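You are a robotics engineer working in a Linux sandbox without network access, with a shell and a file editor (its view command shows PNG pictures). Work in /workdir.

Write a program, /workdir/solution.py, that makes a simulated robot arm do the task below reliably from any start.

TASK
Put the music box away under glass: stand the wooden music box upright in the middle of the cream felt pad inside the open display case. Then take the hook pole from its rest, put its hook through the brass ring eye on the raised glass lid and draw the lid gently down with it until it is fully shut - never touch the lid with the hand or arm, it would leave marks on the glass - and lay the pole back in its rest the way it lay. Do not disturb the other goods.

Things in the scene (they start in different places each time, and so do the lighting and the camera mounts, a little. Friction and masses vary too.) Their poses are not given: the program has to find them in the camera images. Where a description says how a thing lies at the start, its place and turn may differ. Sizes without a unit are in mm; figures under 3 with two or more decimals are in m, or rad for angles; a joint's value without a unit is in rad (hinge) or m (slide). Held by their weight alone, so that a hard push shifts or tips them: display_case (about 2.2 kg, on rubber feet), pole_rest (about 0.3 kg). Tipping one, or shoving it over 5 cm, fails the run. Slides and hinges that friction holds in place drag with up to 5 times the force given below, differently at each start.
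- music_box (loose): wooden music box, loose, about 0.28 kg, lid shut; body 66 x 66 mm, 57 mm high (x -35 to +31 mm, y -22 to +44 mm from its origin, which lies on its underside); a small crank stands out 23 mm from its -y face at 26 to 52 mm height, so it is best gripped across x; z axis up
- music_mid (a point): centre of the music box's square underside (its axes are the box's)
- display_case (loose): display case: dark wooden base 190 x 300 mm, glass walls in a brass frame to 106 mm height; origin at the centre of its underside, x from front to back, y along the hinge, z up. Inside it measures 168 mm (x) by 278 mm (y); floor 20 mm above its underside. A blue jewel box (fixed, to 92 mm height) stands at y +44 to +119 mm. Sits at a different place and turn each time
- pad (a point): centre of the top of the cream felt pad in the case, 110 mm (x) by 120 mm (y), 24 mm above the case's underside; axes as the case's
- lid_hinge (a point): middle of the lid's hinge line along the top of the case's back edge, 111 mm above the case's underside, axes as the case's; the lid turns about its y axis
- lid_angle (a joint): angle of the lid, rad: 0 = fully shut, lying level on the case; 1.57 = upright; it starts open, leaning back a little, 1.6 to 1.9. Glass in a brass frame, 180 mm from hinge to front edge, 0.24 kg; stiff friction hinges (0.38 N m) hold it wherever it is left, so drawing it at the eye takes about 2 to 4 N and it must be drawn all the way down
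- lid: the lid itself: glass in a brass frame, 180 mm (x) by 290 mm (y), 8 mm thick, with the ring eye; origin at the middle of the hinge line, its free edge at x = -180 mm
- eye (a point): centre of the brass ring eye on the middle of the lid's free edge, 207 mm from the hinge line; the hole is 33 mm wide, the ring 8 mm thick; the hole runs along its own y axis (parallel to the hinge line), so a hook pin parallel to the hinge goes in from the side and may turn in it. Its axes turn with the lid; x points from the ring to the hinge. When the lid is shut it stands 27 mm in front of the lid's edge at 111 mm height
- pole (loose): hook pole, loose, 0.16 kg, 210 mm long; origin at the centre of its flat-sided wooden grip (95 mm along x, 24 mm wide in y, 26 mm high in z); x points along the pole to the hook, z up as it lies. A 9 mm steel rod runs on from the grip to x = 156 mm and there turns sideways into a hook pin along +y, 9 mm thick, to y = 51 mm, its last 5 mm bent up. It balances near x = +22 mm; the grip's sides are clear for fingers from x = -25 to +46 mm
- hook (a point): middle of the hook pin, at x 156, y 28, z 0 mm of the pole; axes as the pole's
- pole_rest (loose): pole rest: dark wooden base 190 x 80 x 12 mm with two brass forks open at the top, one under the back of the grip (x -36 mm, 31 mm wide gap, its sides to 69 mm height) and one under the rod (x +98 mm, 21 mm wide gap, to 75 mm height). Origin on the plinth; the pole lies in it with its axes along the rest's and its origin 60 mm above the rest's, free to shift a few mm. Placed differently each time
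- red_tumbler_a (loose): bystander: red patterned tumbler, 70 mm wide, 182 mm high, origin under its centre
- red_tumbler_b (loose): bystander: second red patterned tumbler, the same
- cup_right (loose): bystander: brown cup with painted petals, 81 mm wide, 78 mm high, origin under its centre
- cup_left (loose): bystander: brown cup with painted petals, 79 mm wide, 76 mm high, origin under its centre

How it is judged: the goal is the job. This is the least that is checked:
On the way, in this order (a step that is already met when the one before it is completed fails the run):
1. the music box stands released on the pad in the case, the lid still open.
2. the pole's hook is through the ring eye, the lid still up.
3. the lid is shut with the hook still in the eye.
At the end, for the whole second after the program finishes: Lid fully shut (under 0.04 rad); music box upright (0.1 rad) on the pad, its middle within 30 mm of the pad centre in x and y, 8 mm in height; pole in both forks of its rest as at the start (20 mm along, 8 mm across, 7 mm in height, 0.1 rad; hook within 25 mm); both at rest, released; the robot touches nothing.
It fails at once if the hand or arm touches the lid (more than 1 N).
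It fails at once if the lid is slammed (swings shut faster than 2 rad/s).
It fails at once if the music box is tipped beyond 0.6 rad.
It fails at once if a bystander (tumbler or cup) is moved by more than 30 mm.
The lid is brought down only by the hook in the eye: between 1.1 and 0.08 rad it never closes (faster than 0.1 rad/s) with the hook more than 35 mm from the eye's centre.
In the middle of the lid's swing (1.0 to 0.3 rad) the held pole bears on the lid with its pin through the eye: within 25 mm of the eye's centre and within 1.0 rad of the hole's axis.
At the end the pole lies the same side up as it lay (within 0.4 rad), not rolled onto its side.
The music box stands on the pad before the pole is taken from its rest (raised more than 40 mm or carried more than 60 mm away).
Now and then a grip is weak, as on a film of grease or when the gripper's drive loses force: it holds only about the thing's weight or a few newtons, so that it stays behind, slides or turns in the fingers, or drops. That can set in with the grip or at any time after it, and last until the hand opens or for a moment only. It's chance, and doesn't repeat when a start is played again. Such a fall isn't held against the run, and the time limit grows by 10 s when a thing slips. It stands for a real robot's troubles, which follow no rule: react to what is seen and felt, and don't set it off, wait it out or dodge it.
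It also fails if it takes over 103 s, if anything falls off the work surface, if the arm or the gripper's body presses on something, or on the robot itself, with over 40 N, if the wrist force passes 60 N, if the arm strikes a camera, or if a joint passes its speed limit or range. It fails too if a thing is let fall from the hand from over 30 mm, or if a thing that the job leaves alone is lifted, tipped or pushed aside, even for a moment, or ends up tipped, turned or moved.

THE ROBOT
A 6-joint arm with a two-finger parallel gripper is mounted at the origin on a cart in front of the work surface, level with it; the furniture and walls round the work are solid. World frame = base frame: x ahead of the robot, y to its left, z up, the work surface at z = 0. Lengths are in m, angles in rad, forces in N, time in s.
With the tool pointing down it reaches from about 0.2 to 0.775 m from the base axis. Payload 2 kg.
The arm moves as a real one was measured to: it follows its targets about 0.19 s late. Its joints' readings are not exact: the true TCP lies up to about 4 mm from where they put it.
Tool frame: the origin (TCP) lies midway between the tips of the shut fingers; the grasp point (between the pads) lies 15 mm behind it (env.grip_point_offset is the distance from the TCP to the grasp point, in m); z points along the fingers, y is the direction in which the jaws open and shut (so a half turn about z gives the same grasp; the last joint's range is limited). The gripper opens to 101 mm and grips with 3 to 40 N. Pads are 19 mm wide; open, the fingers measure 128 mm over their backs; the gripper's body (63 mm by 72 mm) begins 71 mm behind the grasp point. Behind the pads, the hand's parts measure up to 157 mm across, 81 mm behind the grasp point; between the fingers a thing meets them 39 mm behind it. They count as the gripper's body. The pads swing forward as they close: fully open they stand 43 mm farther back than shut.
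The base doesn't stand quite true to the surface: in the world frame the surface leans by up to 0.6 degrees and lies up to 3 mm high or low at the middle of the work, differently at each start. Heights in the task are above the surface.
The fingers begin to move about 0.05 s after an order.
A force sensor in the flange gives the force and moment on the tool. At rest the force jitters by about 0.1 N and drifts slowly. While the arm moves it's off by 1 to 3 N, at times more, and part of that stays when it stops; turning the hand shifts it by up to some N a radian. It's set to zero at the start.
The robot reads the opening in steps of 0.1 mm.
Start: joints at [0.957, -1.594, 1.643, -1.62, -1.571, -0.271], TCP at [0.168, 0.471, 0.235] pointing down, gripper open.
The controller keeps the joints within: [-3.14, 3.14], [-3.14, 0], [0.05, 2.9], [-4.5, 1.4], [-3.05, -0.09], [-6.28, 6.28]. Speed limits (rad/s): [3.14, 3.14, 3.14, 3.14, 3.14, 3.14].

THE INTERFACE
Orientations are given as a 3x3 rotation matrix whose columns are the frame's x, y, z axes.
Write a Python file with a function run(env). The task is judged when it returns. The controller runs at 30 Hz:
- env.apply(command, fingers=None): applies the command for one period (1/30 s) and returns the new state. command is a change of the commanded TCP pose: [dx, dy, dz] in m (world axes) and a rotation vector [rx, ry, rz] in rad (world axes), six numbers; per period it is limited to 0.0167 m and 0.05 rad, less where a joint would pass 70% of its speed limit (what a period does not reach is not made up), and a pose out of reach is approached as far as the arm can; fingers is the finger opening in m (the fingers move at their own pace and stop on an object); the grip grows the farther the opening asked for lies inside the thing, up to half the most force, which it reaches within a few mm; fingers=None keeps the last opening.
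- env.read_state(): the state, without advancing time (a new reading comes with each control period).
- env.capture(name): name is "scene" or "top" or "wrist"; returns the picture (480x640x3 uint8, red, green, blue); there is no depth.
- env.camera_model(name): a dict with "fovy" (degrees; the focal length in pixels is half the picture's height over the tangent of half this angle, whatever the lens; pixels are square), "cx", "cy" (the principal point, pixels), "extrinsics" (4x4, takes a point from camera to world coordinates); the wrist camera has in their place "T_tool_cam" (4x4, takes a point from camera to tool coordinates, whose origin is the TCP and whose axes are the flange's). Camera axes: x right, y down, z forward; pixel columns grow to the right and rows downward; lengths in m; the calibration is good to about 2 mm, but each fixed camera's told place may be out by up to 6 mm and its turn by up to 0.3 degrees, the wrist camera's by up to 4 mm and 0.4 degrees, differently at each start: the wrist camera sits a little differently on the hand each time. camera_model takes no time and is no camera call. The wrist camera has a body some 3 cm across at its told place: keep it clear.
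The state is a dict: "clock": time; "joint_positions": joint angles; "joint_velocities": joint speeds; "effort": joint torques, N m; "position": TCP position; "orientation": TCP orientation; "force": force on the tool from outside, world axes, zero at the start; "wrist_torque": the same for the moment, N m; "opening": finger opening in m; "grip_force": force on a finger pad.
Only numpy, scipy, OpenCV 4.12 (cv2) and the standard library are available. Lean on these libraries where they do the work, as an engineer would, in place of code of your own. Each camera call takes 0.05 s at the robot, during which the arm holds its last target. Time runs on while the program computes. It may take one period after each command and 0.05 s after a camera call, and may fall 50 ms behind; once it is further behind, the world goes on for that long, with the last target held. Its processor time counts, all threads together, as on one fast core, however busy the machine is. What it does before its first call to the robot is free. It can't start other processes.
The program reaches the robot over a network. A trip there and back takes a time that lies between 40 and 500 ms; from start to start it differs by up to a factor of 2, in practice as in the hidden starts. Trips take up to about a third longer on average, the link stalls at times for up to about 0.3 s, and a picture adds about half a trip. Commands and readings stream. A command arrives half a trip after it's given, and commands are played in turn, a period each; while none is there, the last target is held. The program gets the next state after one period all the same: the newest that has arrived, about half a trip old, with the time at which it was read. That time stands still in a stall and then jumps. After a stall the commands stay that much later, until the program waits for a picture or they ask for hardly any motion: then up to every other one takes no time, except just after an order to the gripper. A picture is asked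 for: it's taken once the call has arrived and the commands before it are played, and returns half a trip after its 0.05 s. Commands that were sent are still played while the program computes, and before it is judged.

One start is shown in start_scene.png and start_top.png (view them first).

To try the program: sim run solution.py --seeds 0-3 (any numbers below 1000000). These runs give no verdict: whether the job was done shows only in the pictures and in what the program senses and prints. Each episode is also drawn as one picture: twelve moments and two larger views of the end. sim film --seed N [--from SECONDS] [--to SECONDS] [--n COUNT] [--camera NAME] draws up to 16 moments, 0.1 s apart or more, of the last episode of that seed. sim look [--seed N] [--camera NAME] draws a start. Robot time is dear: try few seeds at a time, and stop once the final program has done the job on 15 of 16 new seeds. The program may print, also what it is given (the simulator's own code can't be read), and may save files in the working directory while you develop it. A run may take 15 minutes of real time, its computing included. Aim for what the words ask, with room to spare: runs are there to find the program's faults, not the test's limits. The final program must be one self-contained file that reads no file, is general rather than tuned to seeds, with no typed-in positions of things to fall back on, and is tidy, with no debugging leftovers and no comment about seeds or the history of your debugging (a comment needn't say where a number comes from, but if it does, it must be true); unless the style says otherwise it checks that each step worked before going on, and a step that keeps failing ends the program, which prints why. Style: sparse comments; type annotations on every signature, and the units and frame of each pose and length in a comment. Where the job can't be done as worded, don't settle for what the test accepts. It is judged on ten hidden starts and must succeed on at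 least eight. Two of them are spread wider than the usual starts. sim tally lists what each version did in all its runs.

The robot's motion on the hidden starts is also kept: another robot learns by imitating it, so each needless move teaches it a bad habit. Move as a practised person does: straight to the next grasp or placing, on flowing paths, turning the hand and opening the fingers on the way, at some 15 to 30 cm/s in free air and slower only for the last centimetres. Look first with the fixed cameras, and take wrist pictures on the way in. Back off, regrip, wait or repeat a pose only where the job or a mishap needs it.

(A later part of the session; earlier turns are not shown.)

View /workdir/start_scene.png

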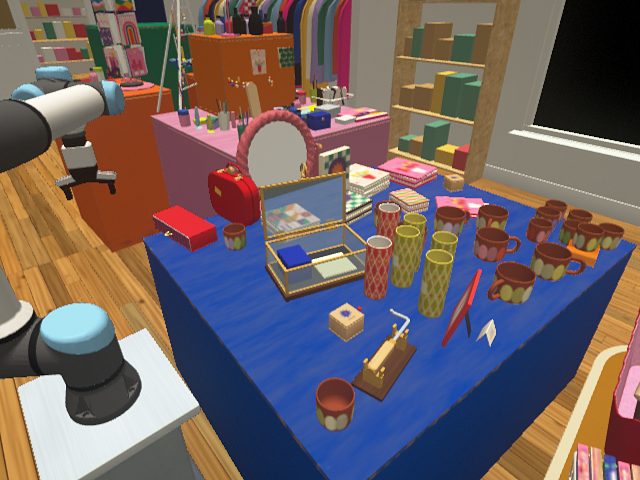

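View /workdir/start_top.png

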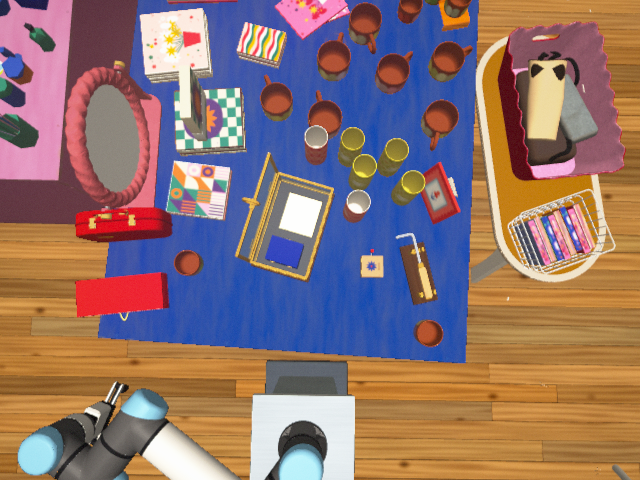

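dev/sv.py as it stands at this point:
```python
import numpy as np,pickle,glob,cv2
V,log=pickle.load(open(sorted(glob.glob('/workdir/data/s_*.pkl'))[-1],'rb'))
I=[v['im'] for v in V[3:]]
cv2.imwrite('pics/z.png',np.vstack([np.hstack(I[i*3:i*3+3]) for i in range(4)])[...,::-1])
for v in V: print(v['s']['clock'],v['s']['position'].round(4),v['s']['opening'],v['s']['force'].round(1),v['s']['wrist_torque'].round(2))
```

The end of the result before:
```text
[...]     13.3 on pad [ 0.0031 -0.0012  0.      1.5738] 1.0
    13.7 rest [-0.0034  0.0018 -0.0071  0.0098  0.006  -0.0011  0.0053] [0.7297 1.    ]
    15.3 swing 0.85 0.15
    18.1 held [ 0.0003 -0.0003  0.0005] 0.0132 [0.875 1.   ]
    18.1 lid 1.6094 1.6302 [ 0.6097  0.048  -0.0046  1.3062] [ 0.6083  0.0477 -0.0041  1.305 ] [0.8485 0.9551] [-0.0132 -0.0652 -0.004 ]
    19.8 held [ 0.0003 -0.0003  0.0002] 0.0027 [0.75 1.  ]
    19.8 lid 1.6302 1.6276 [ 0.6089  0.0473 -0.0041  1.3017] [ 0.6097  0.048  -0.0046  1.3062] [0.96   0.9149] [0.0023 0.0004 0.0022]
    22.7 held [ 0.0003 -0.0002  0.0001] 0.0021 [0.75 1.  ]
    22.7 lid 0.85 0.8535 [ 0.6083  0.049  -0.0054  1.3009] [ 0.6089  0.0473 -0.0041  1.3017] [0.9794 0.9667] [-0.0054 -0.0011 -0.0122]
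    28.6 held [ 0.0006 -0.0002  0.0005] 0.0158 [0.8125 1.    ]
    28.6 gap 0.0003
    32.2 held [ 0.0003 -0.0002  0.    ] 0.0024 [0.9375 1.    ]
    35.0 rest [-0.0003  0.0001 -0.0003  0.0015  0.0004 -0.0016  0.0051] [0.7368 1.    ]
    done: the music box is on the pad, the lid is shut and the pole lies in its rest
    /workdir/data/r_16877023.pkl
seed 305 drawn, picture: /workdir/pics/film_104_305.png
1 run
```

```bash
cd /workdir && sim run solution.py --seeds 308-315; sim tally | tail -4
```

```text
seed 308: ran (35.68 s, 0.74 s of it while the program computed)
  peaks (forces smoothed over 0.04 s; joint_speed as a share of its limit): {'wrist_N': 11.88, 'joint_speed': 0.42}
  printed:
    done: the music box is on the pad, the lid is shut and the pole lies in its rest
seed 309: ran (35.24 s, 0.66 s of it while the program computed)
  peaks (forces smoothed over 0.04 s; joint_speed as a share of its limit): {'wrist_N': 14.38, 'joint_speed': 0.35}
  printed:
    done: the music box is on the pad, the lid is shut and the pole lies in its rest
seed 310: ran (36.42 s, 0.68 s of it while the program computed)
  peaks (forces smoothed over 0.04 s; joint_speed as a share of its limit): {'wrist_N': 12.61, 'joint_speed': 0.39}
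  printed:
    done: the music box is on the pad, the lid is shut and the pole lies in its rest
seed 311: ran (36.45 s, 0.72 s of it while the program computed)
  peaks (forces smoothed over 0.04 s; joint_speed as a share of its limit): {'wrist_N': 11.22, 'joint_speed': 0.47}
  printed:
    done: the music box is on the pad, the lid is shut and the pole lies in its rest
seed 312: ran (36.23 s, 0.62 s of it while the program computed)
  peaks (forces smoothed over 0.04 s; joint_speed as a share of its limit): {'wrist_N': 12.59, 'joint_speed': 0.47}
  printed:
    done: the music box is on the pad, the lid is shut and the pole lies in its rest
seed 313: ran (35.18 s, 0.72 s of it while the program computed)
  peaks (forces smoothed over 0.04 s; joint_speed as a share of its limit): {'wrist_N': 11.83, 'joint_speed': 0.42}
  printed:
    done: the music box is on the pad, the lid is shut and the pole lies in its rest
seed 314: ran (35.68 s, 0.71 s of it while the program computed)
  peaks (forces smoothed over 0.04 s; joint_speed as a share of its limit): {'wrist_N': 11.81, 'joint_speed': 0.46}
  printed:
    done: the music box is on the pad, the lid is shut and the pole lies in its rest
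seed 315: ran (37.08 s, 0.62 s of it while the program computed)
  peaks (forces smoothed over 0.04 s; joint_speed as a share of its limit): {'wrist_N': 13.31, 'joint_speed': 0.35}
  printed:
    done: the music box is on the pad, the lid is shut and the pole lies in its rest
seed 308 drawn, picture: /workdir/pics/film_112_308.png
seed 309 drawn, picture: /workdir/pics/film_112_309.png
seed 310 drawn, picture: /workdir/pics/film_112_310.png
seed 311 drawn, picture: /workdir/pics/film_112_311.png
seed 312 drawn, picture: /workdir/pics/film_112_312.png
seed 313 drawn, picture: /workdir/pics/film_112_313.png
seed 314 drawn, picture: /workdir/pics/film_112_314.png
seed 315 drawn, picture: /workdir/pics/film_112_315.png
8 run
version 10, dev/try.py: 4 runs, on seeds 11-14; peak wrist force 16 N, highest fall 0 mm, largest shift of a thing to be left alone 0 mm
version 11, dev/try.py: 4 runs, on seeds 20-23; peak wrist force 15 N, highest fall 177 mm, largest shift of a thing to be left alone 0 mm
version 12, solution.py as it stands: 16 runs, on seeds 300-315; peak wrist force 15 N, highest fall 0 mm, largest shift of a thing to be left alone 0 mm
version 13, dev/try.py: 1 runs, on seeds 305; peak wrist force 10 N, highest fall 0 mm, largest shift of a thing to be left alone 0 mm
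```

```bash
cd /workdir && python3 - <<'E'
import cv2,glob,numpy as np
I=[]
for s in range(300,316):
    f=glob.glob('pics/film_1%s_%d.png'%('03' if s<308 else '12',s))[0];im=cv2.imread(f)
    top=cv2.resize(im[675+150:675+350,600+160:600+460],(450,300),interpolation=cv2.INTER_CUBIC)
    w=im[675+60:675+360,230:410]
    t=np.hstack([top,w]);cv2.putText(t,str(s),(5,290),0,.8,(255,255,255),2);I.append(t)
cv2.imwrite('pics/z.png',np.vstack([np.hstack(I[i:i+4]) for i in range(0,16,4)]))
E
sim film --seed 312 --from 18 --to 30 --n 12 --camera scene
```

View /workdir/pics/z.png

```text
picture: /workdir/pics/part_1_312.png
```

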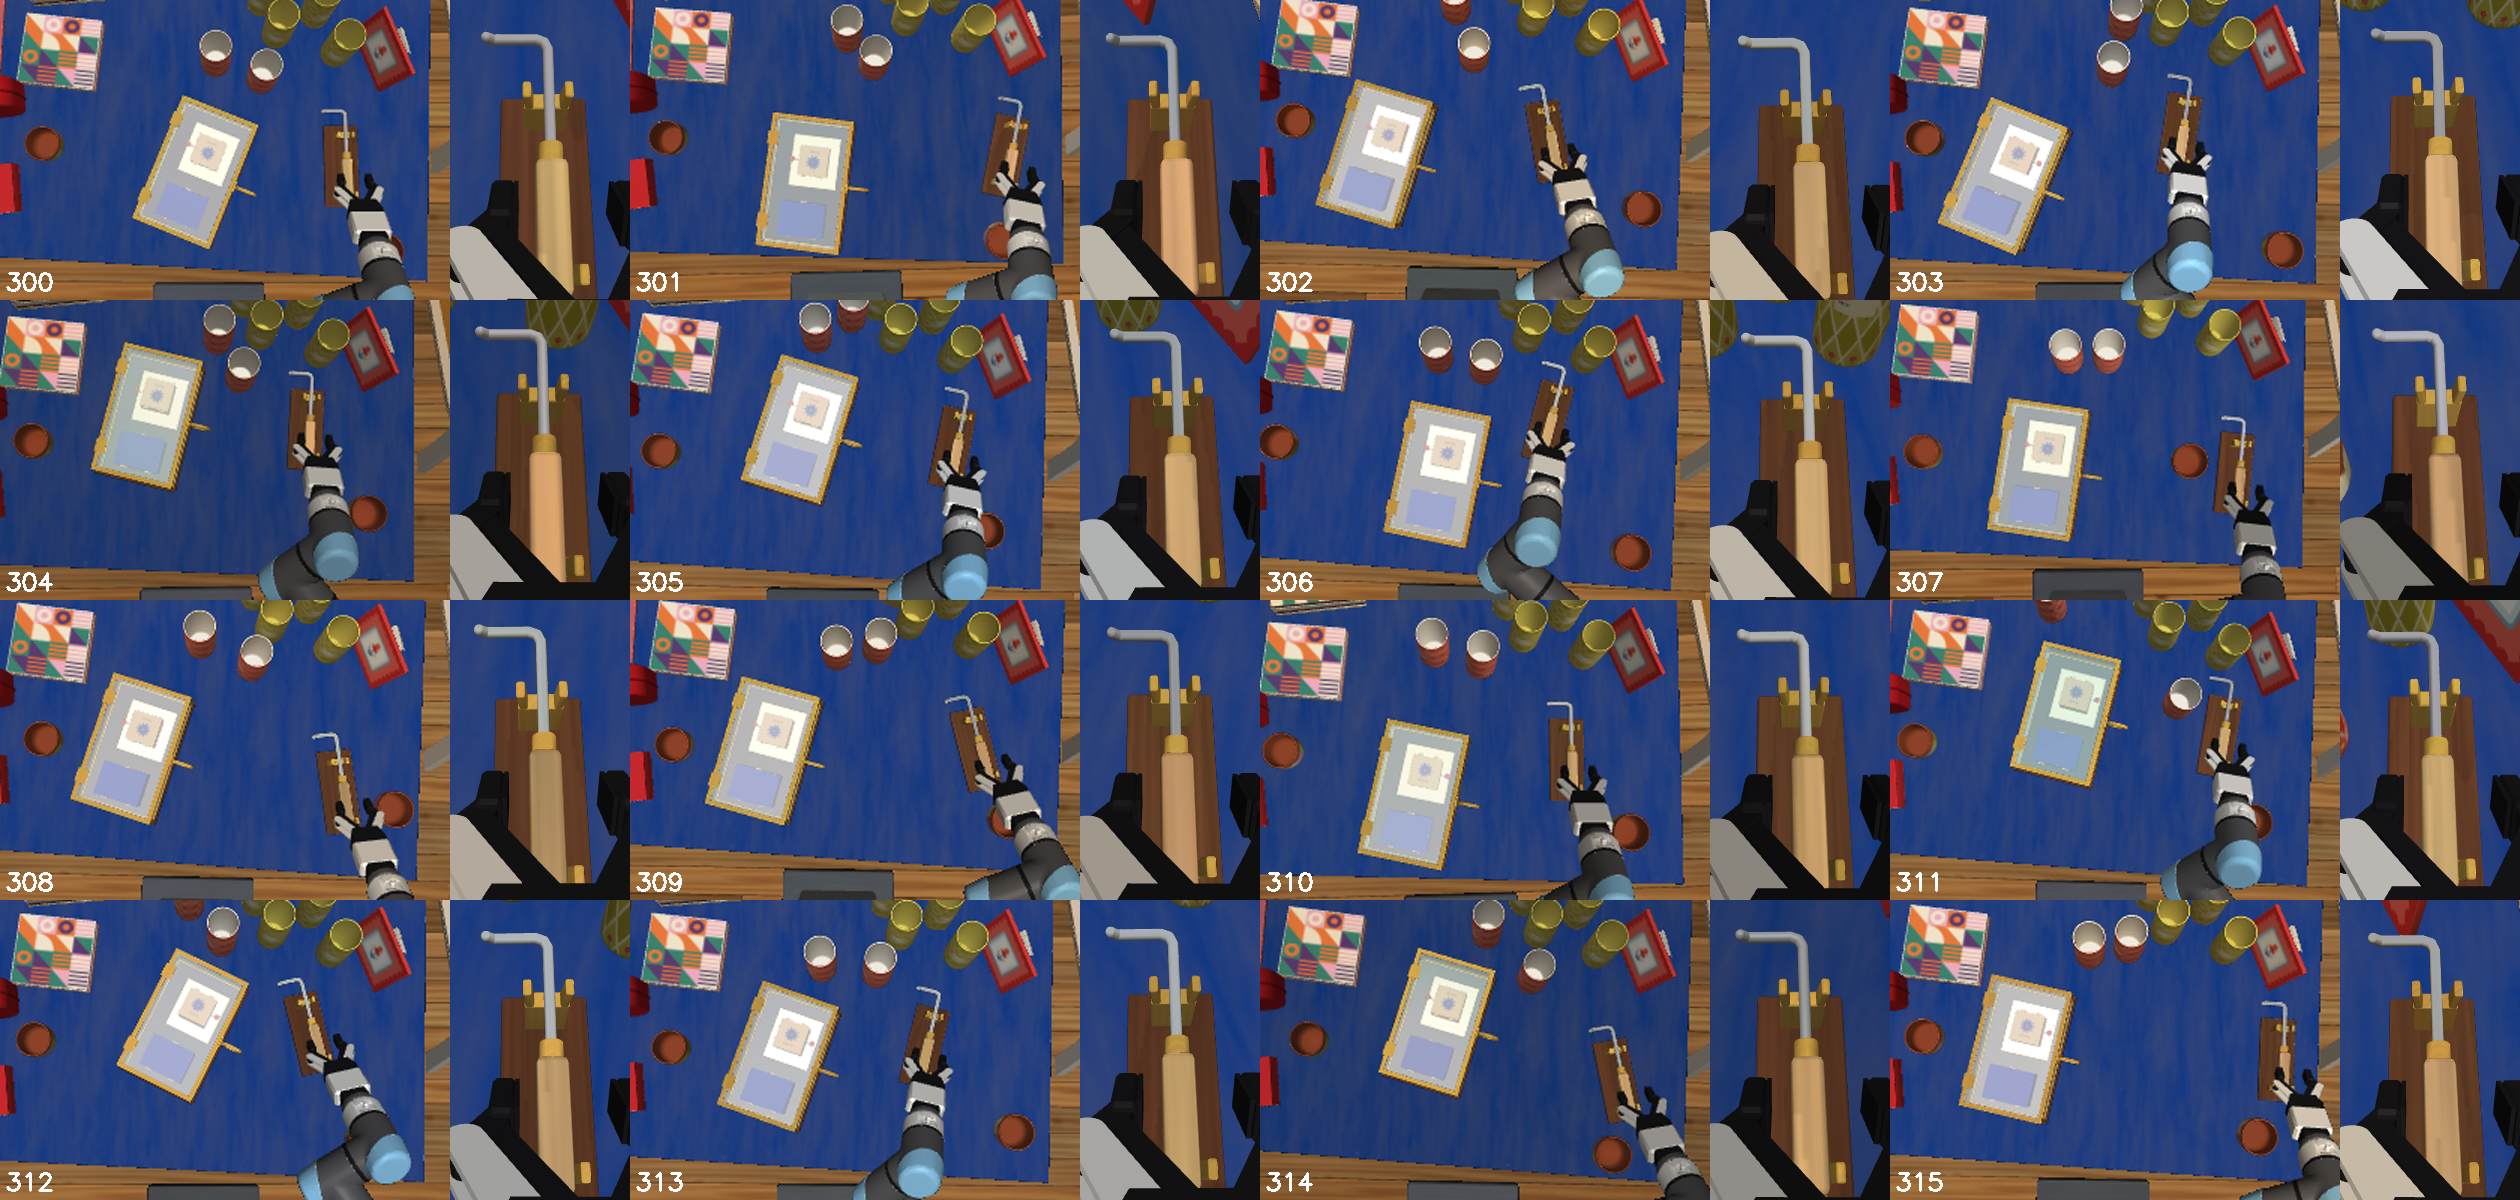

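```bash
cd /workdir && for s in 301 306 311 312; do sim film --seed $s --from 34.5 --to 34.6 --n 1 --camera scene; done; python3 - <<'E'
import cv2,glob,numpy as np,os
I=[]
for s in (301,306,311,312):
    f=max(glob.glob('pics/part_*_%d.png'%s),key=os.path.getmtime);im=cv2.imread(f);print(im.shape)
    h,w=im.shape[:2]
    if w>1.5*h: im=im[:,:h*4//3];w=im.shape[1]
    I.append(cv2.resize(im[int(.42*h):int(.78*h),int(.28*w):int(.68*w)],(800,540),interpolation=cv2.INTER_CUBIC))
cv2.imwrite('pics/z.png',np.vstack([np.hstack(I[:2]),np.hstack(I[2:])]))
E
```

View /workdir/pics/z.png

```text
picture: /workdir/pics/part_2_301.png
picture: /workdir/pics/part_3_306.png
picture: /workdir/pics/part_4_311.png
picture: /workdir/pics/part_5_312.png
(450, 1200, 3)
(450, 1200, 3)
(450, 1200, 3)
(450, 1200, 3)
```

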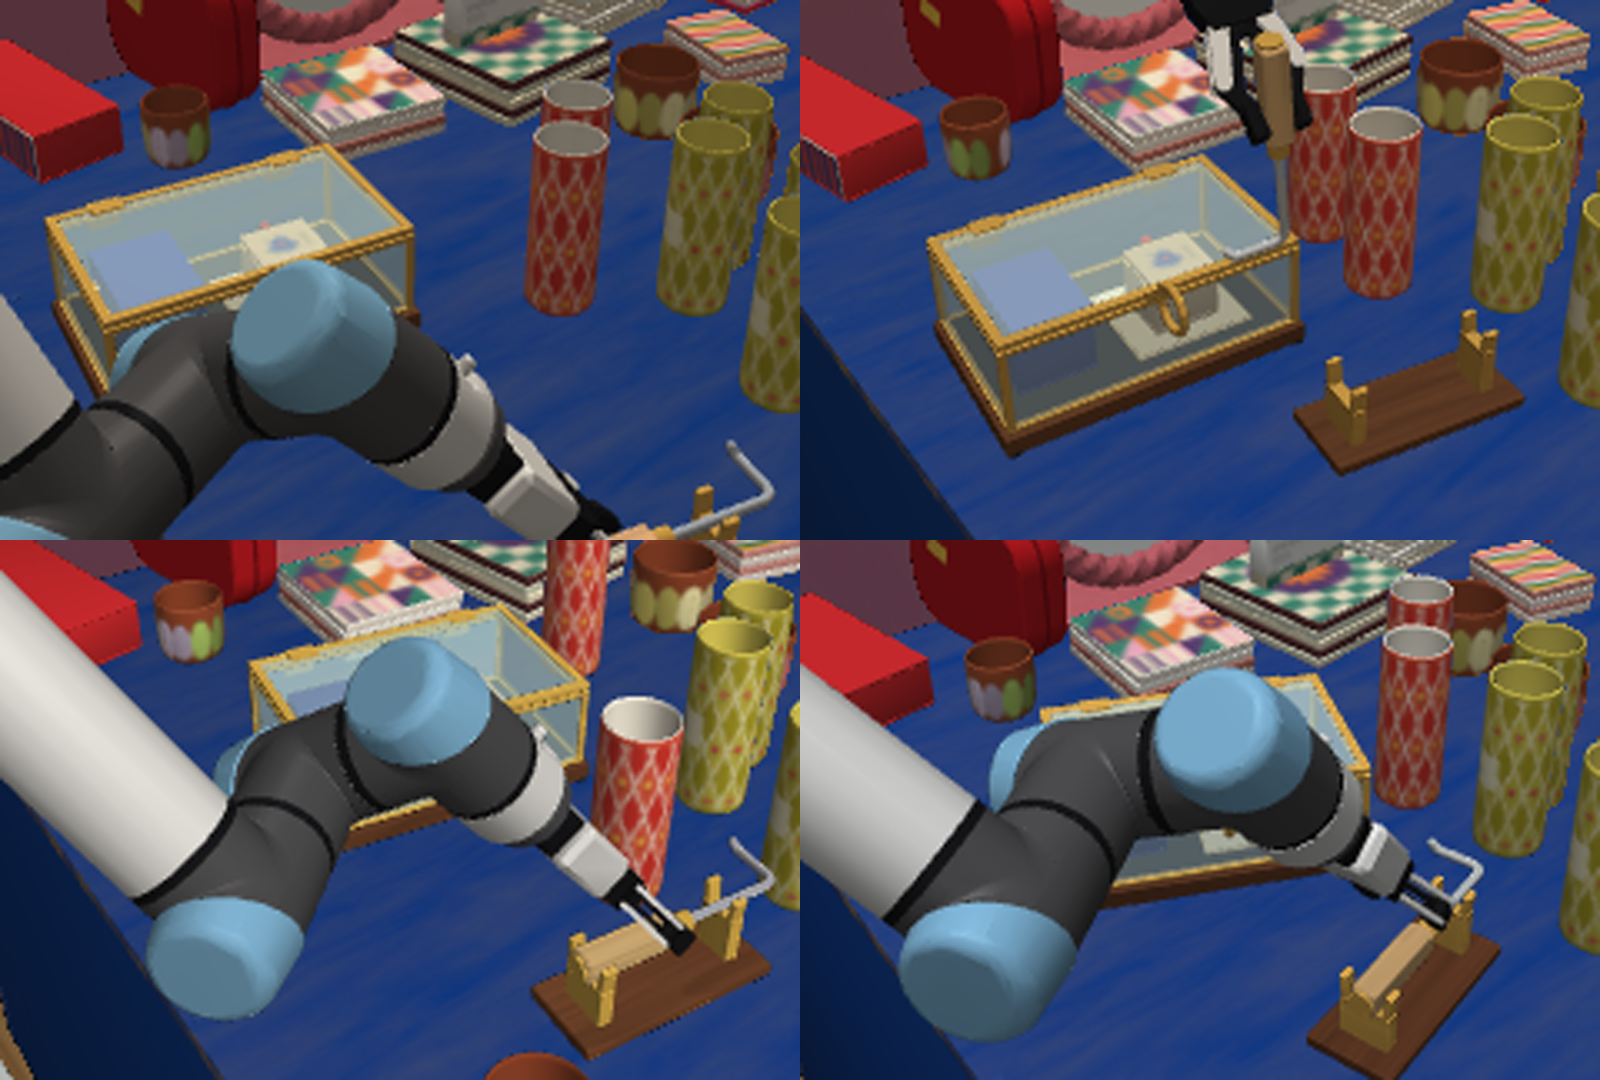

